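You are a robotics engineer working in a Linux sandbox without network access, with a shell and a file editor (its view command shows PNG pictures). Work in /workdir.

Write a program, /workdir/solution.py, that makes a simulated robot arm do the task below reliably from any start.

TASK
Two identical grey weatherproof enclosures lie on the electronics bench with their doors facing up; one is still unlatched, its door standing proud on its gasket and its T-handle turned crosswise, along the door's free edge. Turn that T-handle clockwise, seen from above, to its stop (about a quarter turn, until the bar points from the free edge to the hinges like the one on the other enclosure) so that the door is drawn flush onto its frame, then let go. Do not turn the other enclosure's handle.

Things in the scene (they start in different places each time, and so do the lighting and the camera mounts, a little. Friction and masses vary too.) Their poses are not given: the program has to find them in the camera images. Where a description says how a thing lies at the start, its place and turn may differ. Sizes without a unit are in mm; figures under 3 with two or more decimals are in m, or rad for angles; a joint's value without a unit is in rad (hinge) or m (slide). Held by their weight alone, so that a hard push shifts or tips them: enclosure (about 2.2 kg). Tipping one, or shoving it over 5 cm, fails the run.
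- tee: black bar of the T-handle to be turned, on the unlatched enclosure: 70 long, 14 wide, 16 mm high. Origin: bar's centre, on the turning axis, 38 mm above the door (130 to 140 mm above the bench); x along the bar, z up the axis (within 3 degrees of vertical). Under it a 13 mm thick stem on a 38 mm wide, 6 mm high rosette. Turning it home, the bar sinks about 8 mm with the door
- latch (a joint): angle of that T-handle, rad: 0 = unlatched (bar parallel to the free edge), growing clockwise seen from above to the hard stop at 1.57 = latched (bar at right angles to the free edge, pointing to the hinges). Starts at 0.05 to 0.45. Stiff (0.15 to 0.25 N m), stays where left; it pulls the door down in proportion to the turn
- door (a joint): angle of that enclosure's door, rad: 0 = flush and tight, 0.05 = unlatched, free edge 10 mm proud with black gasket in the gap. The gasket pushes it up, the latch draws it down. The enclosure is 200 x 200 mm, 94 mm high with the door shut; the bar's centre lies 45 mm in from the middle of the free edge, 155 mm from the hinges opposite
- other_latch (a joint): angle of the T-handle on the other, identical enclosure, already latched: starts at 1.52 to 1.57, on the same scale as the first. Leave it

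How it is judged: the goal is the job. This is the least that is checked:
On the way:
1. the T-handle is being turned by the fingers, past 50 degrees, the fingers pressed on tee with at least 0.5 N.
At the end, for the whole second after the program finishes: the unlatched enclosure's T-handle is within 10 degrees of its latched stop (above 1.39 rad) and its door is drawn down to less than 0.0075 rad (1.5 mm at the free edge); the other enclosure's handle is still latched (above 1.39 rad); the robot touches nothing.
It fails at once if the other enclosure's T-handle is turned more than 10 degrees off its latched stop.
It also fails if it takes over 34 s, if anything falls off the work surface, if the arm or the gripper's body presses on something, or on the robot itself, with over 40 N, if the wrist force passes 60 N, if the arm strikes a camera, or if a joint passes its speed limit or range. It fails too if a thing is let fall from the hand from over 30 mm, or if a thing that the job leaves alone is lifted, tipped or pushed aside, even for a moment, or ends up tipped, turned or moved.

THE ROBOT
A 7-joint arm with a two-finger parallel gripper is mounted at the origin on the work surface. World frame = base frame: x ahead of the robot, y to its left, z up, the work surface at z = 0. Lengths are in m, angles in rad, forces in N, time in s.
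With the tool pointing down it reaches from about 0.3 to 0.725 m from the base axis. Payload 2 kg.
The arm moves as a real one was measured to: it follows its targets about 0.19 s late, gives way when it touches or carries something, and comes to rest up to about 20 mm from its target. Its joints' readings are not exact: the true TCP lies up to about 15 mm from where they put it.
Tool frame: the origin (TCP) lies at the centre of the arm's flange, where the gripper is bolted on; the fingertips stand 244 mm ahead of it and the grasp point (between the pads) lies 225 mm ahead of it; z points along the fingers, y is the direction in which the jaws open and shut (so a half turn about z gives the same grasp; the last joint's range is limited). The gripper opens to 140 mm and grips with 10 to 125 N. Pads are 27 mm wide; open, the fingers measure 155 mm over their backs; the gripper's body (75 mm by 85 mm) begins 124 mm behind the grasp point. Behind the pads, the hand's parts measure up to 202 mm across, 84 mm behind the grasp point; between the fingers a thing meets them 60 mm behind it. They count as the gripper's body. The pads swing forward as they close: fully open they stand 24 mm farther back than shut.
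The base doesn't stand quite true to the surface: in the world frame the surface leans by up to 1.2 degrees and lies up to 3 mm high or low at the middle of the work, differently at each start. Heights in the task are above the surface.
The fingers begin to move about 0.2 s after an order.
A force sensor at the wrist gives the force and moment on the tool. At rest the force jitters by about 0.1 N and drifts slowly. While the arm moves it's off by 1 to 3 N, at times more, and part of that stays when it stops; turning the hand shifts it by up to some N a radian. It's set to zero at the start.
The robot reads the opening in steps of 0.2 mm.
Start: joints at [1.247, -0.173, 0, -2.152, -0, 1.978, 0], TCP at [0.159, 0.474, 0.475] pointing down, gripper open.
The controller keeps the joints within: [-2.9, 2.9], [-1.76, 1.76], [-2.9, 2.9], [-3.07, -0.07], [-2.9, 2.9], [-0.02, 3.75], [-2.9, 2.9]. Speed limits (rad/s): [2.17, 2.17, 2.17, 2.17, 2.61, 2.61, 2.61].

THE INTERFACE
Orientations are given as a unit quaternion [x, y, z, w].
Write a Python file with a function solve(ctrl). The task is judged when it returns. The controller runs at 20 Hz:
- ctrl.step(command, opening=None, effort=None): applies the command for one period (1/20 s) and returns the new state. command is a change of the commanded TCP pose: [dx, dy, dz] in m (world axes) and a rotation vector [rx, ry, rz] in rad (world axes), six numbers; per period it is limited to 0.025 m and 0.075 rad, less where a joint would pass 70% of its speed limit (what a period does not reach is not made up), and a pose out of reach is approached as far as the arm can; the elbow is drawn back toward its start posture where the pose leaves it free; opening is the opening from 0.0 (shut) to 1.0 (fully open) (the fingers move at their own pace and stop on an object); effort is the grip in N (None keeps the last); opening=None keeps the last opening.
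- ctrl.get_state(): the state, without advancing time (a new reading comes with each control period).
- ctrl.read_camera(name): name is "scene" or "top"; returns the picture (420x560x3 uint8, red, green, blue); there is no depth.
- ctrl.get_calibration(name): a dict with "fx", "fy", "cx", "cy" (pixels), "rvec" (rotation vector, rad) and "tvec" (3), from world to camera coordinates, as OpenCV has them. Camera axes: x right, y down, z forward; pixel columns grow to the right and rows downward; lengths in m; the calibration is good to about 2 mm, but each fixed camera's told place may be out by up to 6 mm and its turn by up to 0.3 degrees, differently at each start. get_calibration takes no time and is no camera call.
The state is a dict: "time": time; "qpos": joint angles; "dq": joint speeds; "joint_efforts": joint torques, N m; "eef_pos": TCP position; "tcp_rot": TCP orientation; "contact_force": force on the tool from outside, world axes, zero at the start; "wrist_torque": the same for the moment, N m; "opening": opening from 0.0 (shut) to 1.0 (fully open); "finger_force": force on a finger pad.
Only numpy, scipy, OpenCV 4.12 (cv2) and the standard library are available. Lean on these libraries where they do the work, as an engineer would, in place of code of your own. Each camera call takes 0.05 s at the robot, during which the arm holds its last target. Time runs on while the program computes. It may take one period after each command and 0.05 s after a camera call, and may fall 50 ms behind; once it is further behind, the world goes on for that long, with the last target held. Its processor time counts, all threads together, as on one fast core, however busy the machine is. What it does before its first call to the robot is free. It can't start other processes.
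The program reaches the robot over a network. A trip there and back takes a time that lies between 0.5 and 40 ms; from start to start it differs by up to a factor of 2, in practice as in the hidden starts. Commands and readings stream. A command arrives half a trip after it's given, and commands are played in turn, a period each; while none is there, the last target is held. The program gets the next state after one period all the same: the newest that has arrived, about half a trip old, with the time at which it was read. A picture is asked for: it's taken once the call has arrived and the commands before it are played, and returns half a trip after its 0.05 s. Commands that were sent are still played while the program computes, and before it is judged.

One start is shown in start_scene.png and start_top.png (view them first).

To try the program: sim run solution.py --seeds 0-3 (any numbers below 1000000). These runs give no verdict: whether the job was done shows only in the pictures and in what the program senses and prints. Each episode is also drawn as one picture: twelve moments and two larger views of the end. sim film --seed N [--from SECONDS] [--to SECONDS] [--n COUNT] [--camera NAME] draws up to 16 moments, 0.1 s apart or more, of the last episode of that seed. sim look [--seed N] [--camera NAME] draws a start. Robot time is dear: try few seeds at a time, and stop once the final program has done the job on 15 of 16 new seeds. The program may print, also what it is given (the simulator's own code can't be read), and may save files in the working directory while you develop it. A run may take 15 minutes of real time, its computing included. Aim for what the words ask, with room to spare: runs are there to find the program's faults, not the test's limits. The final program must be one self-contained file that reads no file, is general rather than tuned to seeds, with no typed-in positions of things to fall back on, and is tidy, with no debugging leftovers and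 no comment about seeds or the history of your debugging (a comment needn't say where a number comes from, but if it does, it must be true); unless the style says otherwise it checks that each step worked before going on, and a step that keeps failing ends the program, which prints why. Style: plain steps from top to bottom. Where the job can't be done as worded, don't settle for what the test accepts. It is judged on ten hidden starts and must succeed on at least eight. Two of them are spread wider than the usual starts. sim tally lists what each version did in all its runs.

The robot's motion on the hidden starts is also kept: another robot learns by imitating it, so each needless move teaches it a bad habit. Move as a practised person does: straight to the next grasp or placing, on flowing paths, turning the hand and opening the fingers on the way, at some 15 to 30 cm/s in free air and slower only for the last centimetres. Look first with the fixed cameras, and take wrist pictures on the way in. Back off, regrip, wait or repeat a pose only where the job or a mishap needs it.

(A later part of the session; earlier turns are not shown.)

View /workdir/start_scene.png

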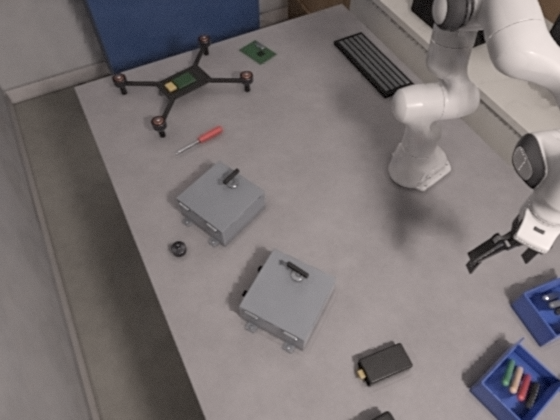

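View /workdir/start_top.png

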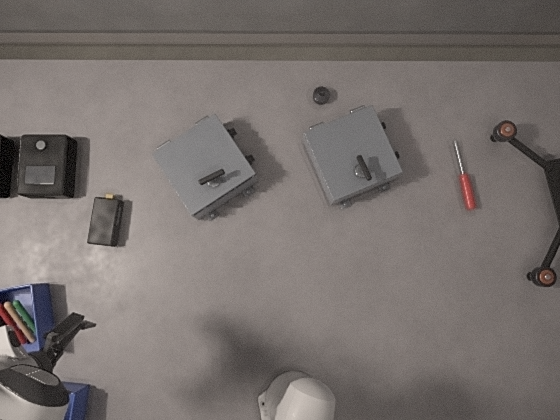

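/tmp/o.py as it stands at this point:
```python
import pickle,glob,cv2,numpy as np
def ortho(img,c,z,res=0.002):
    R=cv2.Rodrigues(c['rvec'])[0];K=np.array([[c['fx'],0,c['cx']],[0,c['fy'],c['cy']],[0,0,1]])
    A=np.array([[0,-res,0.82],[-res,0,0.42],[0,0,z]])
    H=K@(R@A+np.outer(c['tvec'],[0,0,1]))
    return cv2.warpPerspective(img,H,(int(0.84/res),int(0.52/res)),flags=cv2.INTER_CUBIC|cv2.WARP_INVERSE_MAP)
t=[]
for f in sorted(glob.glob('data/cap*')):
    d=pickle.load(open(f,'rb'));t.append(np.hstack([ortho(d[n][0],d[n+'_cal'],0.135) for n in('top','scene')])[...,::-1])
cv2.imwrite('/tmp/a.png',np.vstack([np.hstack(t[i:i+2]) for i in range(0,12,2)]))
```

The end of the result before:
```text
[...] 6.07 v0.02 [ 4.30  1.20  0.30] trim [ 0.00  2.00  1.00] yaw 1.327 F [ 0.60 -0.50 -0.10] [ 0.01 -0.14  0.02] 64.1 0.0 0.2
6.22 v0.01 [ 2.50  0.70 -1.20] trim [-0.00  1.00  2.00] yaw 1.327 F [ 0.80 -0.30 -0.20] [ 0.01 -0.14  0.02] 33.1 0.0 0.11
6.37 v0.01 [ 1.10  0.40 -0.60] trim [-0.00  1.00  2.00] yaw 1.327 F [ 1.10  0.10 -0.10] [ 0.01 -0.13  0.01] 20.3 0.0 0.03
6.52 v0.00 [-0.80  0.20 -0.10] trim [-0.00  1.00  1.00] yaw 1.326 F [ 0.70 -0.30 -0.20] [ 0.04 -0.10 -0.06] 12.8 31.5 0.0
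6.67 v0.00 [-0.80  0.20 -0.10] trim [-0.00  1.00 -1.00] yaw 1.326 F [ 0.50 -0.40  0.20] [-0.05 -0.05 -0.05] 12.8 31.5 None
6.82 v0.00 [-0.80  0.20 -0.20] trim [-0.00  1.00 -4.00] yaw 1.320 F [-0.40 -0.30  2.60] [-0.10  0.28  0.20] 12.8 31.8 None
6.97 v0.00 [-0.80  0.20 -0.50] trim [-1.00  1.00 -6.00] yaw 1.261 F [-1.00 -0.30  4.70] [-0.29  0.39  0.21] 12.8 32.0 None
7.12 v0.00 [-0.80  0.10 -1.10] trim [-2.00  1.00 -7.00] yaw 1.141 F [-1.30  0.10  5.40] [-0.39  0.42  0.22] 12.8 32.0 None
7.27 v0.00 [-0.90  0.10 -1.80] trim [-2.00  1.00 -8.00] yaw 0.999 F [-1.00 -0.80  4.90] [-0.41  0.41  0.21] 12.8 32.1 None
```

```bash
cd /workdir; sed -n 1,50p solution.py; sed -n '/^def find_handles/,$p' solution.py; sim run solution.py --seeds 100-107
```

```text
"""Latch the unlatched enclosure by turning its T-handle clockwise to the stop.

Both handles are found with the fixed cameras. On the way in the scene camera
shows where the fingertips really are, which corrects the aim. The bar is then
turned with a yielding wrist until the stop is felt.
"""
from collections import deque
from dataclasses import dataclass, replace

import cv2
import numpy as np
from scipy.optimize import least_squares
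from scipy.spatial.transform import Rotation

# Enclosure (m, rad)
BAR_SIZE = np.array([0.070, 0.014, 0.016])
DOOR_SIZE = 0.200
DOOR_HEIGHT = 0.094         # shut
BAR_ABOVE_DOOR = 0.038
BAR_TO_HINGE = 0.155
DOOR_AJAR = 0.05            # door angle with the latch at 0
LATCHED = 1.57

# Robot (m, s)
DT = 0.05
LAG_STEPS = 4               # the arm follows this many periods late
STROKE = 0.140
GRASP_DEPTH = 0.225         # flange to grasp point
GAP = 0.064                 # jaw opening on the way in and out
TIP_DEPTH = 0.2405          # flange to fingertips at that opening
PAD_END = np.array([0.027, 0.0075, 0.030])   # the part of a pad that stands clear of the linkage
INNER_REACH = 0.35
USUAL_AIM = np.array([0.006, -0.003, 0.008])  # where the joints put the hand less where it is, on average

# Motion (m, s, rad, N)
SPEED = 0.28
ACCELERATION = 0.7
GRASP_ABOVE = 0.003         # grasp point above the bar's centre, to keep the tips off the rosette
CLEARANCE = 0.075           # height above the bar for travelling
TURN_RATE = 1.0
CREEP_RATE = 0.15
GRIP_FORCE = 30.0
PRESS_FORCE = 8.0           # keeps the enclosure from turning with its handle
BUMP_FORCE = np.array([2.5, 2.5, 5.0])
STOP_TORQUE = 0.05          # rise above the latch's own friction, N m
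JAM_TORQUE = 0.7
TRIES = 3

UP = np.array([0.0, 0.0, 1.0])

def find_handles(top, scene):
    """Up to two dark bars that each stand on a door, the clearer one first."""
    hinge_yaws = np.radians(np.arange(-180.0, 180.0, 3.0))
    candidates = []
    for centre, bar_yaw in dark_bars(top):
        evidence = sum(door_evidence(view, centre, hinge_yaws) for view in (top, scene))
        candidates.append((evidence.max(), Handle(centre, bar_yaw, hinge_yaws[evidence.argmax()])))
    handles = []
    for evidence, handle in sorted(candidates, key=lambda c: -c[0]):
        middle = handle.door_corners().mean(axis=0)
        apart = all(np.linalg.norm(middle - h.door_corners().mean(axis=0)) > 0.9 * DOOR_SIZE for h in handles)
        if evidence > 0.65 and apart and len(handles) < 2:
            handles.append(fit_door(fit_bar(handle, top), top, degrees=3.5, reach=3))
    return handles


def find_unlatched(ctrl):
    """The handle to turn, and the scene view that shows it with the hand still out of the way."""
    for _ in range(TRIES):
        top, scene = View(ctrl, "top"), View(ctrl, "scene")
        for handle in find_handles(top, scene):
            if -0.2 < handle.latch < 1.1:
                return handle, scene
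    raise StepFailed("the cameras show no unlatched enclosure")


def sight_fingers(arm, handle, first_view):
    """Offset from the bar's estimated centre to where the joints must put the grasp point.

    Bar and fingertips are found with the same camera, so that its calibration error cancels.
    Along its line of sight the top view and the bar's known height decide.
    """
    before = arm.state
    view = View(arm.ctrl, "scene")
    after = arm.catch_up()
    share = np.clip(1 - DT / max(after["time"] - before["time"], DT), 0, 1)
    flange = (1 - share) * np.asarray(before["eef_pos"]) + share * np.asarray(after["eef_pos"])
    rotation = Rotation.from_quat([before["tcp_rot"], after["tcp_rot"]]).mean([1 - share, share])
    edges = []
    for side in (-1, 1):
        pad = [0, side * (after["opening"] * STROKE + PAD_END[1]) / 2, TIP_DEPTH - PAD_END[2] / 2]
        edges += view.outline(box_corners(flange + rotation.apply(pad), rotation, PAD_END), hidden=(0, 2, 4, 6))
    bar_score, bar_shift = match_outline(first_view.grey, view.outline(handle.bar_corners()), 8)
    bar_pixel = view.project(handle.centre) + bar_shift
    usual_shift = bar_pixel - view.project(handle.centre + USUAL_AIM)
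    finger_score, finger_shift = match_outline(view.grey - first_view.grey, edges, 7, shift=usual_shift)
    if min(finger_score, bar_score) < 0.33:
        print("fingertips or bar unclear in the scene view: aiming by the top view alone")
        return USUAL_AIM

    def misfit(aim):
        in_picture = view.project(handle.centre + aim) + finger_shift - bar_pixel
        return np.r_[in_picture / 0.7, (aim - USUAL_AIM) / [0.007, 0.007, 0.005]]

    return least_squares(misfit, USUAL_AIM, method="lm").x


# ---------------------------------------------------------------- moving

def hand_down(yaw):
    return Rotation.from_euler("xz", [np.pi, yaw])


class Arm:
    """Steers the grasp point, with trims that make up for where the arm falls short."""

    def __init__(self, ctrl):
        self.ctrl = ctrl
        self.state = ctrl.get_state()
        self.sent_flange, self.sent_rotation = np.array(self.state["eef_pos"]), self.rotation
        self.targets = deque([(self.point, self.rotation)] * (LAG_STEPS + 1), maxlen=LAG_STEPS + 1)
        self.shift_trim, self.turn_trim = np.zeros(3), np.zeros(3)
        self.wrench_zero = np.zeros(6)

    @property
    def rotation(self):
        return Rotation.from_quat(self.state["tcp_rot"])

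    @property
    def point(self):
        return self.state["eef_pos"] + self.rotation.apply(GRASP_DEPTH * UP)

    @property
    def yaw(self):
        """The hand's yaw, counted on past a half turn as the joints count it."""
        x, y, _ = self.rotation.apply([1, 0, 0])
        q = self.state["qpos"]
        rough = q[0] + q[2] - q[6]
        return rough + wrap(np.arctan2(y, x) - rough)

    @property
    def gap(self):
        return self.state["opening"] * STROKE

    @property
    def wrench(self):
        return np.r_[self.state["contact_force"], self.state["wrist_torque"]] - self.wrench_zero

    @property
    def push(self):
        """Force on the fingers; its sideways part comes from the wrist moments, which drift less."""
        _, _, force_z, moment_x, moment_y, _ = self.wrench
        return np.array([-moment_y / GRASP_DEPTH, moment_x / GRASP_DEPTH, force_z])

    def tare(self):
        """Let the sensor's zero follow its reading; only while the hand is free."""
        self.wrench_zero += 0.3 * self.wrench

    def catch_up(self):
        """Take in the time for which the last target was held during a camera call."""
        state = self.ctrl.get_state()
        self.targets.extend([self.targets[-1]] * round((state["time"] - self.state["time"]) / DT))
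        self.state = state
        return state

    def step(self, point, rotation, gap=None):
        self.targets.append((point, rotation))
        rotation = Rotation.from_rotvec(self.turn_trim) * rotation
        move = point + self.shift_trim - rotation.apply(GRASP_DEPTH * UP) - self.sent_flange
        turn = (rotation * self.sent_rotation.inv()).as_rotvec()
        move /= max(1.0, np.linalg.norm(move) / 0.025)
        turn /= max(1.0, np.linalg.norm(turn) / 0.075)
        self.sent_flange += move
        self.sent_rotation = Rotation.from_rotvec(turn) * self.sent_rotation
        self.state = self.ctrl.step(np.r_[move, turn], None if gap is None else gap / STROKE, GRIP_FORCE)

    def step_free(self, point, rotation, gap=None):
        """One period in free air: the trims remove what the arm's lag does not explain."""
        self.step(point, rotation, gap)
        due_point, due_rotation = self.targets[0]
        self.shift_trim = np.clip(self.shift_trim + 3.0 * DT * (due_point - self.point), -0.04, 0.04)
        turn_error = (due_rotation * self.rotation.inv()).as_rotvec()
        self.turn_trim = np.clip(self.turn_trim + 1.5 * DT * turn_error, -0.06, 0.06)

    def step_yielding(self, point, rotation, gap=None, press=0.0):
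        """One period on the handle: the hand presses down as told and gives way sideways."""
        self.step(point, rotation, gap)
        push = self.push - press * UP
        slack = np.array([0.6, 0.6, 1.0])
        self.shift_trim += DT * np.clip(0.003 * (push - np.clip(push, -slack, slack)), -0.03, 0.03)


def path_onto(start, goal):
    """Points of a path that runs over the goal and bends down onto it, and the distance left at each."""
    corner = goal + CLEARANCE * UP
    run = np.linalg.norm(corner - start)
    bend_start = corner + (start - corner) * min(1.0, 0.08 / max(run, 1e-6))
    u = np.linspace(0, 1, 40)[:, None]
    line = start + u * (bend_start - start)
    outward = line * [1, 1, 0]
    radius = np.linalg.norm(outward, axis=1, keepdims=True)
    line += max(0.0, INNER_REACH - radius.min()) * np.sin(np.pi * u) ** 2 * outward / radius
    bend = (1 - u) ** 2 * bend_start + 2 * u * (1 - u) * corner + u ** 2 * (goal + 0.03 * UP)
    points = np.vstack([line, bend[1:], goal])[::-1]
    return points, np.r_[0, np.cumsum(np.linalg.norm(np.diff(points, axis=0), axis=1))]


def grasp_yaw(arm, handle):
    """Of the two ways to take the bar, the nearer one that leaves the last joint room to turn."""
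    bearing = np.arctan2(handle.centre[1], handle.centre[0])
    sweep = LATCHED - handle.latch + 0.3
    options = handle.bar_yaw + np.pi * np.arange(-2, 3)
    options = [yaw for yaw in options if -2.7 < bearing - yaw < 2.7 - sweep]
    return min(options, key=lambda yaw: abs(yaw - arm.yaw))


def reach_bar(arm, handle, first_view):
    """One sweep that ends with the open fingers either side of the bar.

    The aim is corrected on the way, unless there is no first view of the bar as it now lies.
    """
    start, start_rotation = arm.targets[-1]
    end_rotation = handle.door_tilt(handle.latch) * hand_down(grasp_yaw(arm, handle))
    turn = (end_rotation * start_rotation.inv()).as_rotvec()
    points, distances = path_onto(start, handle.centre + GRASP_ABOVE * UP)
    left, speed = distances[-1], 0.0
    turning_run = max(left - 0.10, 0.02)
    top_speed = min(SPEED, TURN_RATE * turning_run / max(np.linalg.norm(turn), 1e-6))
    aim, sighted_steps, settling_steps = None, 0, 0
    while settling_steps < 30:
        speed = min(speed + ACCELERATION * DT, top_speed if left > 0.10 else SPEED, 0.03 + 1.7 * left)
        left = max(left - speed * DT, 0.0)
        rotation = Rotation.from_rotvec(ease((distances[-1] - left) / turning_run) * turn) * start_rotation
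        point = np.array([np.interp(left, distances, axis) for axis in points.T])
        if aim is not None:
            sighted_steps += 1
            point += aim * ease(sighted_steps / 8)
        arm.step_free(point, rotation, GAP)
        if left > CLEARANCE / 2:
            arm.tare()
        if np.any(abs(arm.push) > BUMP_FORCE):
            raise StepFailed("the fingers met something on the way to the bar")
        if aim is None and left < 0.075:
            aim = sight_fingers(arm, handle, first_view) if first_view else np.zeros(3)
        if left == 0:
            settling_steps += 1
            if np.linalg.norm(point - arm.point) < (0.004 if settling_steps < 10 else 0.008):
                return
    raise StepFailed("the hand did not arrive at the bar")


def holds_bar(arm):
    return abs(arm.gap - BAR_SIZE[1]) < 0.005 and arm.state["finger_force"] > 3.0


def grip_bar(arm):
    """Close the fingers, gently over the last centimetres."""
    point, rotation = arm.targets[-1]
    held_steps = 0
    for i in range(40):
        gap = max(0.040 - 0.004 * i, 0.0)
        if i < LAG_STEPS:       # the hand comes to rest before the fingers start to move
            arm.step_free(point, rotation, gap)
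        else:
            arm.step_yielding(point, rotation, gap)
        held_steps = held_steps + 1 if holds_bar(arm) else 0
        if held_steps >= 2 and gap == 0:
            return
    raise StepFailed(f"the fingers closed to {arm.gap * 1000:.0f} mm, not on the bar")


def turn_to_stop(arm, handle):
    """Turn clockwise, following the door down, and creep the last degrees. True if the stop is felt."""
    start, rest_trim = arm.targets[-1][0], arm.shift_trim[2]
    stop_yaw = arm.yaw + wrap(handle.hinge_yaw - arm.yaw + np.pi / 4, np.pi) - np.pi / 4

    def pose(left):
        latch = LATCHED - left
        return start + handle.travel(latch), handle.door_tilt(latch) * hand_down(stop_yaw + left)

    left, rate = arm.yaw - stop_yaw, 0.0
    torques = deque([np.inf], maxlen=8)
    while left > -0.25:
        rate = min(rate + 2.5 * DT, TURN_RATE, max(CREEP_RATE, 3.5 * (left + 0.02)))
        left -= rate * DT
        arm.step_yielding(*pose(left), press=PRESS_FORCE)
        torque, short = arm.wrench[5], arm.yaw - stop_yaw
        felt = short < 0.08 and torque > max(np.median(torques), 0.12) + STOP_TORQUE
        if felt or short < -0.10 or torque > JAM_TORQUE or abs(arm.gap - BAR_SIZE[1]) > 0.008:
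            break
        torques.append(torque)
    arm.shift_trim[2] = rest_trim       # take the pressure and the twist off the handle
    arm.step(*pose(short), GAP)
    print(f"stop {'felt' if felt else 'not felt'}: {torque:.2f} N m, "
          f"{np.degrees(-short):+.1f} degrees from where it was expected")
    return felt


def let_go(arm):
    """Open the fingers, then lift them clear."""
    point, rotation = arm.targets[-1]
    for _ in range(30):
        if arm.gap > 0.03:
            break
        arm.step(point, rotation, GAP)
    else:
        raise StepFailed("the fingers do not open")
    steps = 14
    for i in range(1, steps + LAG_STEPS + 1):
        arm.step(point + CLEARANCE * ease(i / steps) * UP, rotation)
    if arm.point[2] < point[2] + CLEARANCE / 2:
        raise StepFailed("the hand did not lift clear of the handle")


def latch_enclosure(ctrl):
    handle, first_view = find_unlatched(ctrl)
    arm = Arm(ctrl)
    for _ in range(TRIES):
        try:
            reach_bar(arm, handle, first_view)
            grip_bar(arm)
        except StepFailed as reason:
            print(f"backing off: {reason}")
            let_go(arm)
            continue
        stop_felt = turn_to_stop(arm, handle)
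        handle = replace(handle, centre=arm.point - GRASP_ABOVE * UP, bar_yaw=arm.yaw)
        let_go(arm)
        if stop_felt:
            return
        # The enclosure may have turned with its handle: look how the door lies now.
        handle, first_view = fit_door(handle, View(ctrl, "scene"), degrees=25, reach=12), None
        if handle.latch > LATCHED - 0.05:
            return
    raise StepFailed(f"the handle was not turned home in {TRIES} tries")


def solve(ctrl):
    try:
        latch_enclosure(ctrl)
    except StepFailed as reason:
        print(f"stopped: {reason}")
seed 100: ran (9.62 s, 0.58 s of it while the program computed)
  peaks (forces smoothed over 0.04 s; joint_speed as a share of its limit): {'wrist_N': 6.57, 'joint_speed': 0.4}
  printed:
    stop felt: 0.37 N m, +1.6 degrees from where it was expected
seed 101: ran (10.59 s, 0.58 s of it while the program computed)
  peaks (forces smoothed over 0.04 s; joint_speed as a share of its limit): {'wrist_N': 7.54, 'joint_speed': 0.38}
  printed:
    stop felt: 0.28 N m, +1.1 degrees from where it was expected
seed 102: ran (9.04 s, 0.56 s of it while the program computed)
  peaks (forces smoothed over 0.04 s; joint_speed as a share of its limit): {'wrist_N': 8.23, 'joint_speed': 0.39}
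  printed:
    stop felt: 0.37 N m, +1.5 degrees from where it was expected
seed 103: ran (10.79 s, 0.58 s of it while the program computed)
  peaks (forces smoothed over 0.04 s; joint_speed as a share of its limit): {'wrist_N': 7.96, 'joint_speed': 0.39}
  printed:
    stop felt: 0.35 N m, +1.5 degrees from where it was expected
seed 104: ran (9.22 s, 0.51 s of it while the program computed)
  peaks (forces smoothed over 0.04 s; joint_speed as a share of its limit): {'wrist_N': 6.74, 'joint_speed': 0.39}
  printed:
    stop felt: 0.23 N m, +3.0 degrees from where it was expected
seed 105: ran (9.33 s, 0.57 s of it while the program computed)
  peaks (forces smoothed over 0.04 s; joint_speed as a share of its limit): {'wrist_N': 7.35, 'joint_speed': 0.39}
  printed:
    stop felt: 0.28 N m, +1.1 degrees from where it was expected
seed 106: ran (11.11 s, 0.6 s of it while the program computed)
  peaks (forces smoothed over 0.04 s; joint_speed as a share of its limit): {'wrist_N': 7.8, 'joint_speed': 0.38}
  printed:
    stop felt: 0.39 N m, +0.8 degrees from where it was expected
seed 107: ran (9.53 s, 0.53 s of it while the program computed)
  peaks (forces smoothed over 0.04 s; joint_speed as a share of its limit): {'wrist_N': 7.07, 'joint_speed': 0.38}
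  printed:
    stop felt: 0.28 N m, +1.1 degrees from where it was expected
seed 100 drawn, picture: /workdir/pics/film_36_100.png
seed 101 drawn, picture: /workdir/pics/film_36_101.png
seed 102 drawn, picture: /workdir/pics/film_36_102.png
seed 103 drawn, picture: /workdir/pics/film_36_103.png
seed 104 drawn, picture: /workdir/pics/film_36_104.png
seed 105 drawn, picture: /workdir/pics/film_36_105.png
seed 106 drawn, picture: /workdir/pics/film_36_106.png
seed 107 drawn, picture: /workdir/pics/film_36_107.png
8 run
```

```bash
cd /workdir; cat > ends.py <<'E'
import cv2,glob,sys,numpy as np
T=[]
for s in sys.argv[1:]:
    im=cv2.imread(sorted(glob.glob(f'pics/film_*_{s}.png'))[-1])
    a=cv2.resize(im[:225,:300][65:210,60:225],(440,387),interpolation=cv2.INTER_CUBIC)
    b=cv2.resize(im[675:,600:][130:420,120:450],(440,387),interpolation=cv2.INTER_CUBIC)
    t=cv2.convertScaleAbs(np.hstack([a,b]),alpha=1.3);cv2.putText(t,s,(5,25),0,.8,(0,255,255),2);T.append(t)
cv2.imwrite('/tmp/a.png',np.vstack([np.hstack(T[i:i+2]) for i in range(0,len(T),2)]))
E
python3 ends.py 100 101 102 103 104 105 106 107
```

View /tmp/a.png

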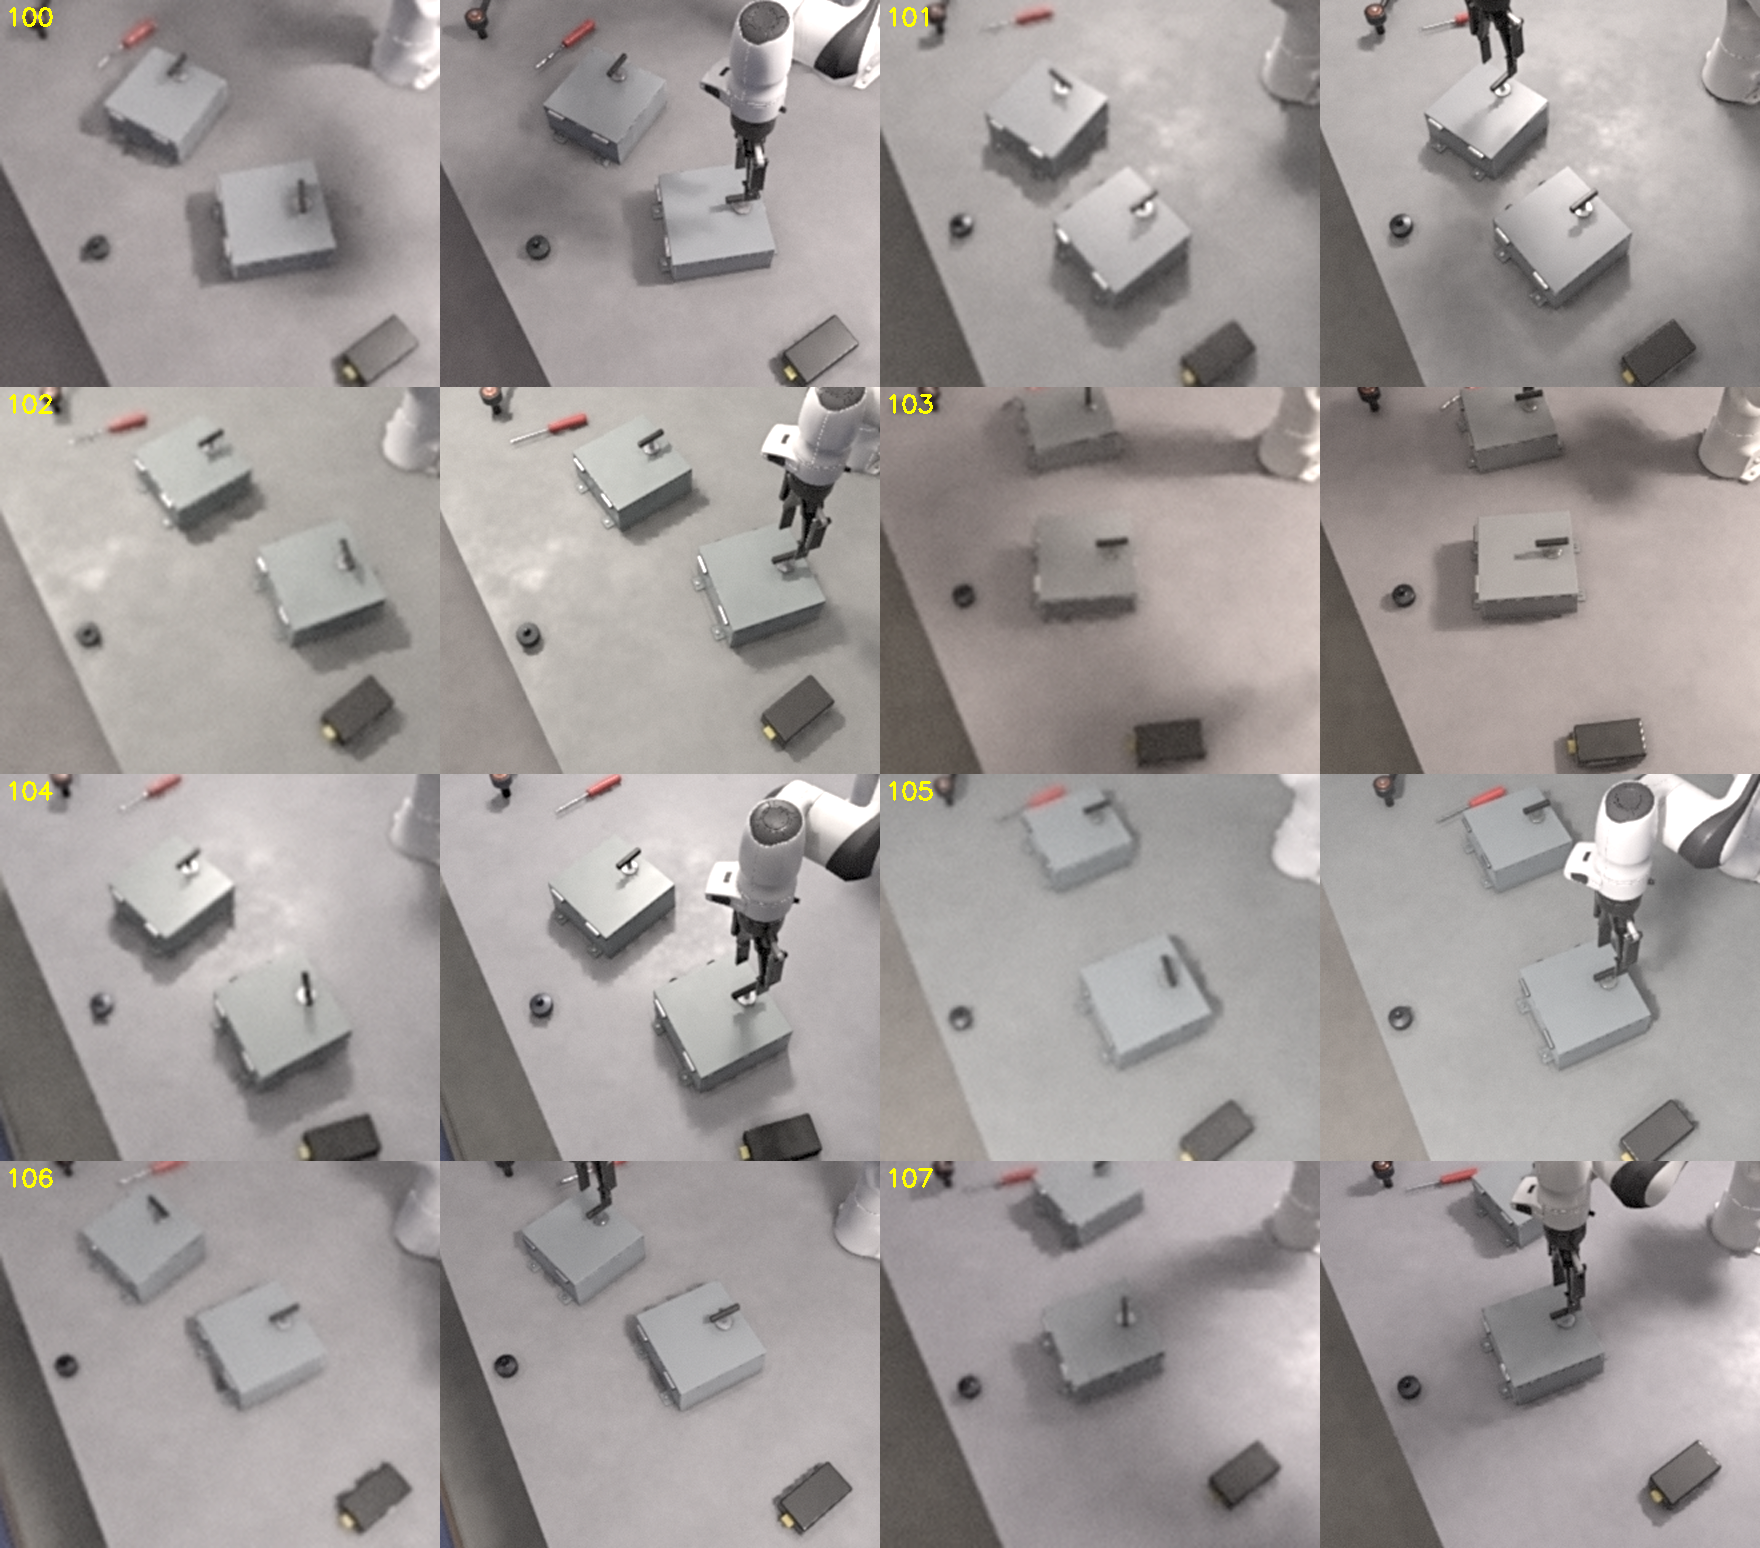

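```bash
cd /workdir; sim run solution.py --seeds 108-115 | grep -v -e drawn -e printed; sed -i 's/\[65:210,60:225\]/[45:210,50:235]/; s/\[130:420,120:450\]/[90:420,100:470]/' ends.py; python3 ends.py 108 109 110 111 112 113 114 115; sim tally
```

View /tmp/a.png

```text
seed 108: ran (9.19 s, 0.58 s of it while the program computed)
  peaks (forces smoothed over 0.04 s; joint_speed as a share of its limit): {'wrist_N': 7.07, 'joint_speed': 0.39}
    stop felt: 0.38 N m, +1.8 degrees from where it was expected
seed 109: ran (10.19 s, 0.58 s of it while the program computed)
  peaks (forces smoothed over 0.04 s; joint_speed as a share of its limit): {'wrist_N': 7.52, 'joint_speed': 0.38}
    stop felt: 0.34 N m, +1.5 degrees from where it was expected
seed 110: ran (10.51 s, 0.55 s of it while the program computed)
  peaks (forces smoothed over 0.04 s; joint_speed as a share of its limit): {'wrist_N': 6.91, 'joint_speed': 0.38}
    stop felt: 0.24 N m, +0.9 degrees from where it was expected
seed 111: ran (9.66 s, 0.6 s of it while the program computed)
  peaks (forces smoothed over 0.04 s; joint_speed as a share of its limit): {'wrist_N': 8.16, 'joint_speed': 0.39}
    stop felt: 0.33 N m, +0.6 degrees from where it was expected
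seed 112: ran (9.27 s, 0.54 s of it while the program computed)
  peaks (forces smoothed over 0.04 s; joint_speed as a share of its limit): {'wrist_N': 7.34, 'joint_speed': 0.39}
    stop felt: 0.46 N m, +1.5 degrees from where it was expected
seed 113: ran (9.32 s, 0.57 s of it while the program computed)
  peaks (forces smoothed over 0.04 s; joint_speed as a share of its limit): {'wrist_N': 7.99, 'joint_speed': 0.37}
    stop felt: 0.20 N m, +1.6 degrees from where it was expected
seed 114: ran (10.76 s, 0.55 s of it while the program computed)
  peaks (forces smoothed over 0.04 s; joint_speed as a share of its limit): {'wrist_N': 7.23, 'joint_speed': 0.38}
    stop felt: 0.40 N m, +1.4 degrees from where it was expected
seed 115: ran (10.24 s, 0.53 s of it while the program computed)
  peaks (forces smoothed over 0.04 s; joint_speed as a share of its limit): {'wrist_N': 9.09, 'joint_speed': 0.36}
    stop felt: 0.41 N m, +1.1 degrees from where it was expected
8 run
version 1, cap.py: 4 runs, on seeds 0-3; peak wrist force 0 N, highest fall 0 mm, largest shift of a thing to be left alone 0 mm
version 2, cap.py: 8 runs, on seeds 4-11; peak wrist force 0 N, highest fall 0 mm, largest shift of a thing to be left alone 0 mm
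version 3, ex1.py: 2 runs, on seeds 0-1; peak wrist force 9 N, highest fall 0 mm, largest shift of a thing to be left alone 0 mm
version 4, dev.py: 4 runs, on seeds 0-3; peak wrist force 11 N, highest fall 0 mm, largest shift of a thing to be left alone 0 mm
version 5, dev.py: 6 runs, on seeds 2-7; peak wrist force 9 N, highest fall 0 mm, largest shift of a thing to be left alone 0 mm
version 6, dev.py: 2 runs, on seeds 8-9; peak wrist force 14 N, highest fall 0 mm, largest shift of a thing to be left alone 0 mm
version 7, dev.py: 2 runs, on seeds 8-9; peak wrist force 7 N, highest fall 0 mm, largest shift of a thing to be left alone 0 mm
version 8, solution.py as it stands: 16 runs, on seeds 100-115; peak wrist force 9 N, highest fall 0 mm, largest shift of a thing to be left alone 0 mm
```

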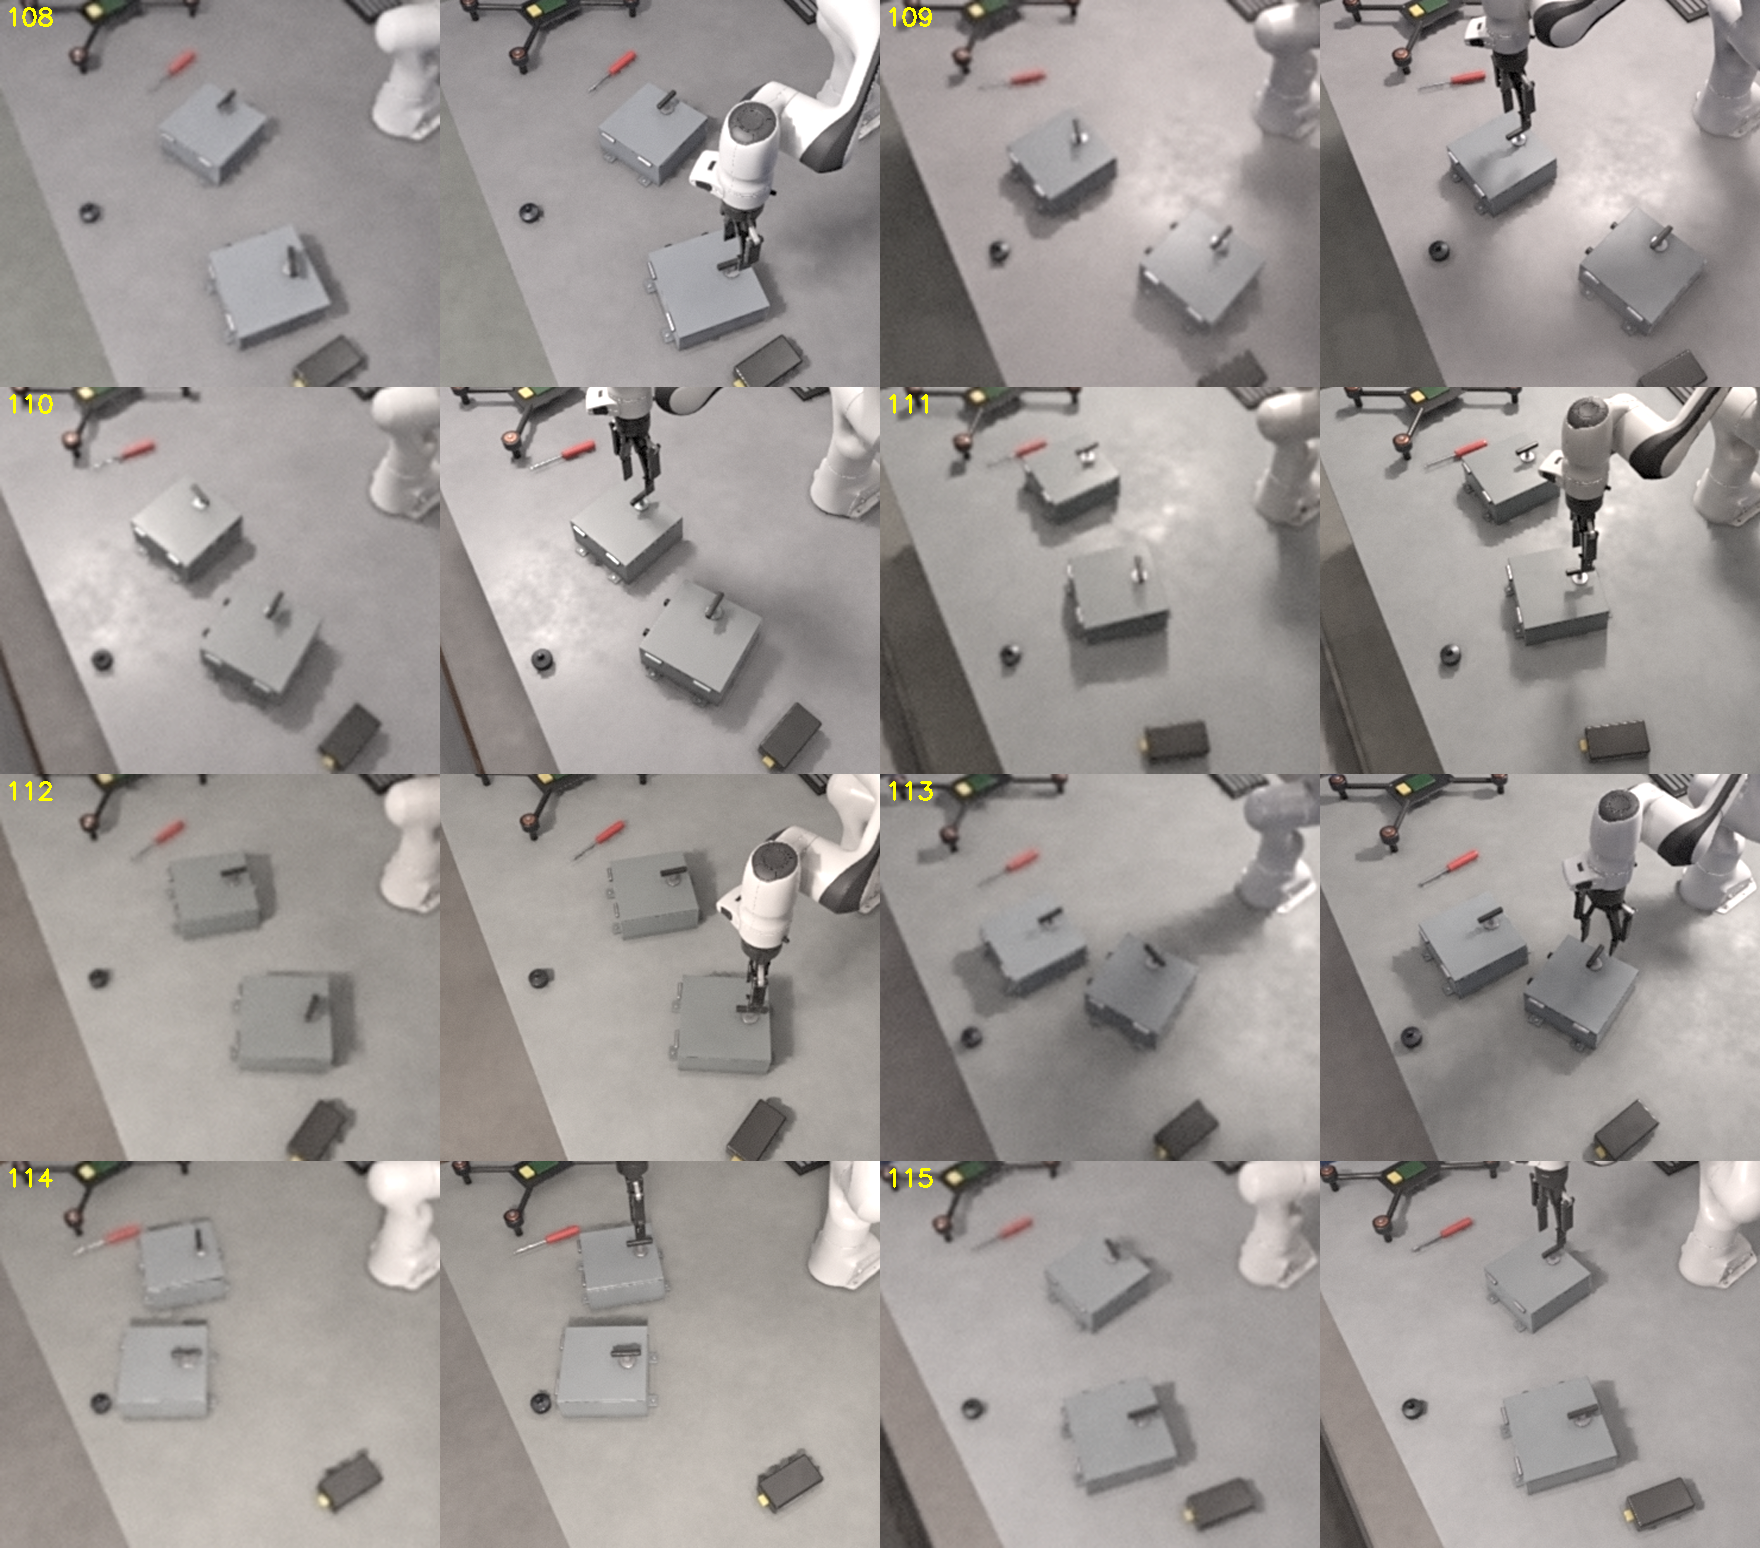

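```bash
cd /workdir; rm -rf cap.py per.py ex1.py t1.py t2.py l2.py v3.py chk.py tail.py fault.py dev.py ends.py data __pycache__; ls; sim tally | tail -1
```

```text
pics
solution.py
start_scene.png
start_top.png
version 8, solution.py as it stands: 16 runs, on seeds 100-115; peak wrist force 9 N, highest fall 0 mm, largest shift of a thing to be left alone 0 mm
```

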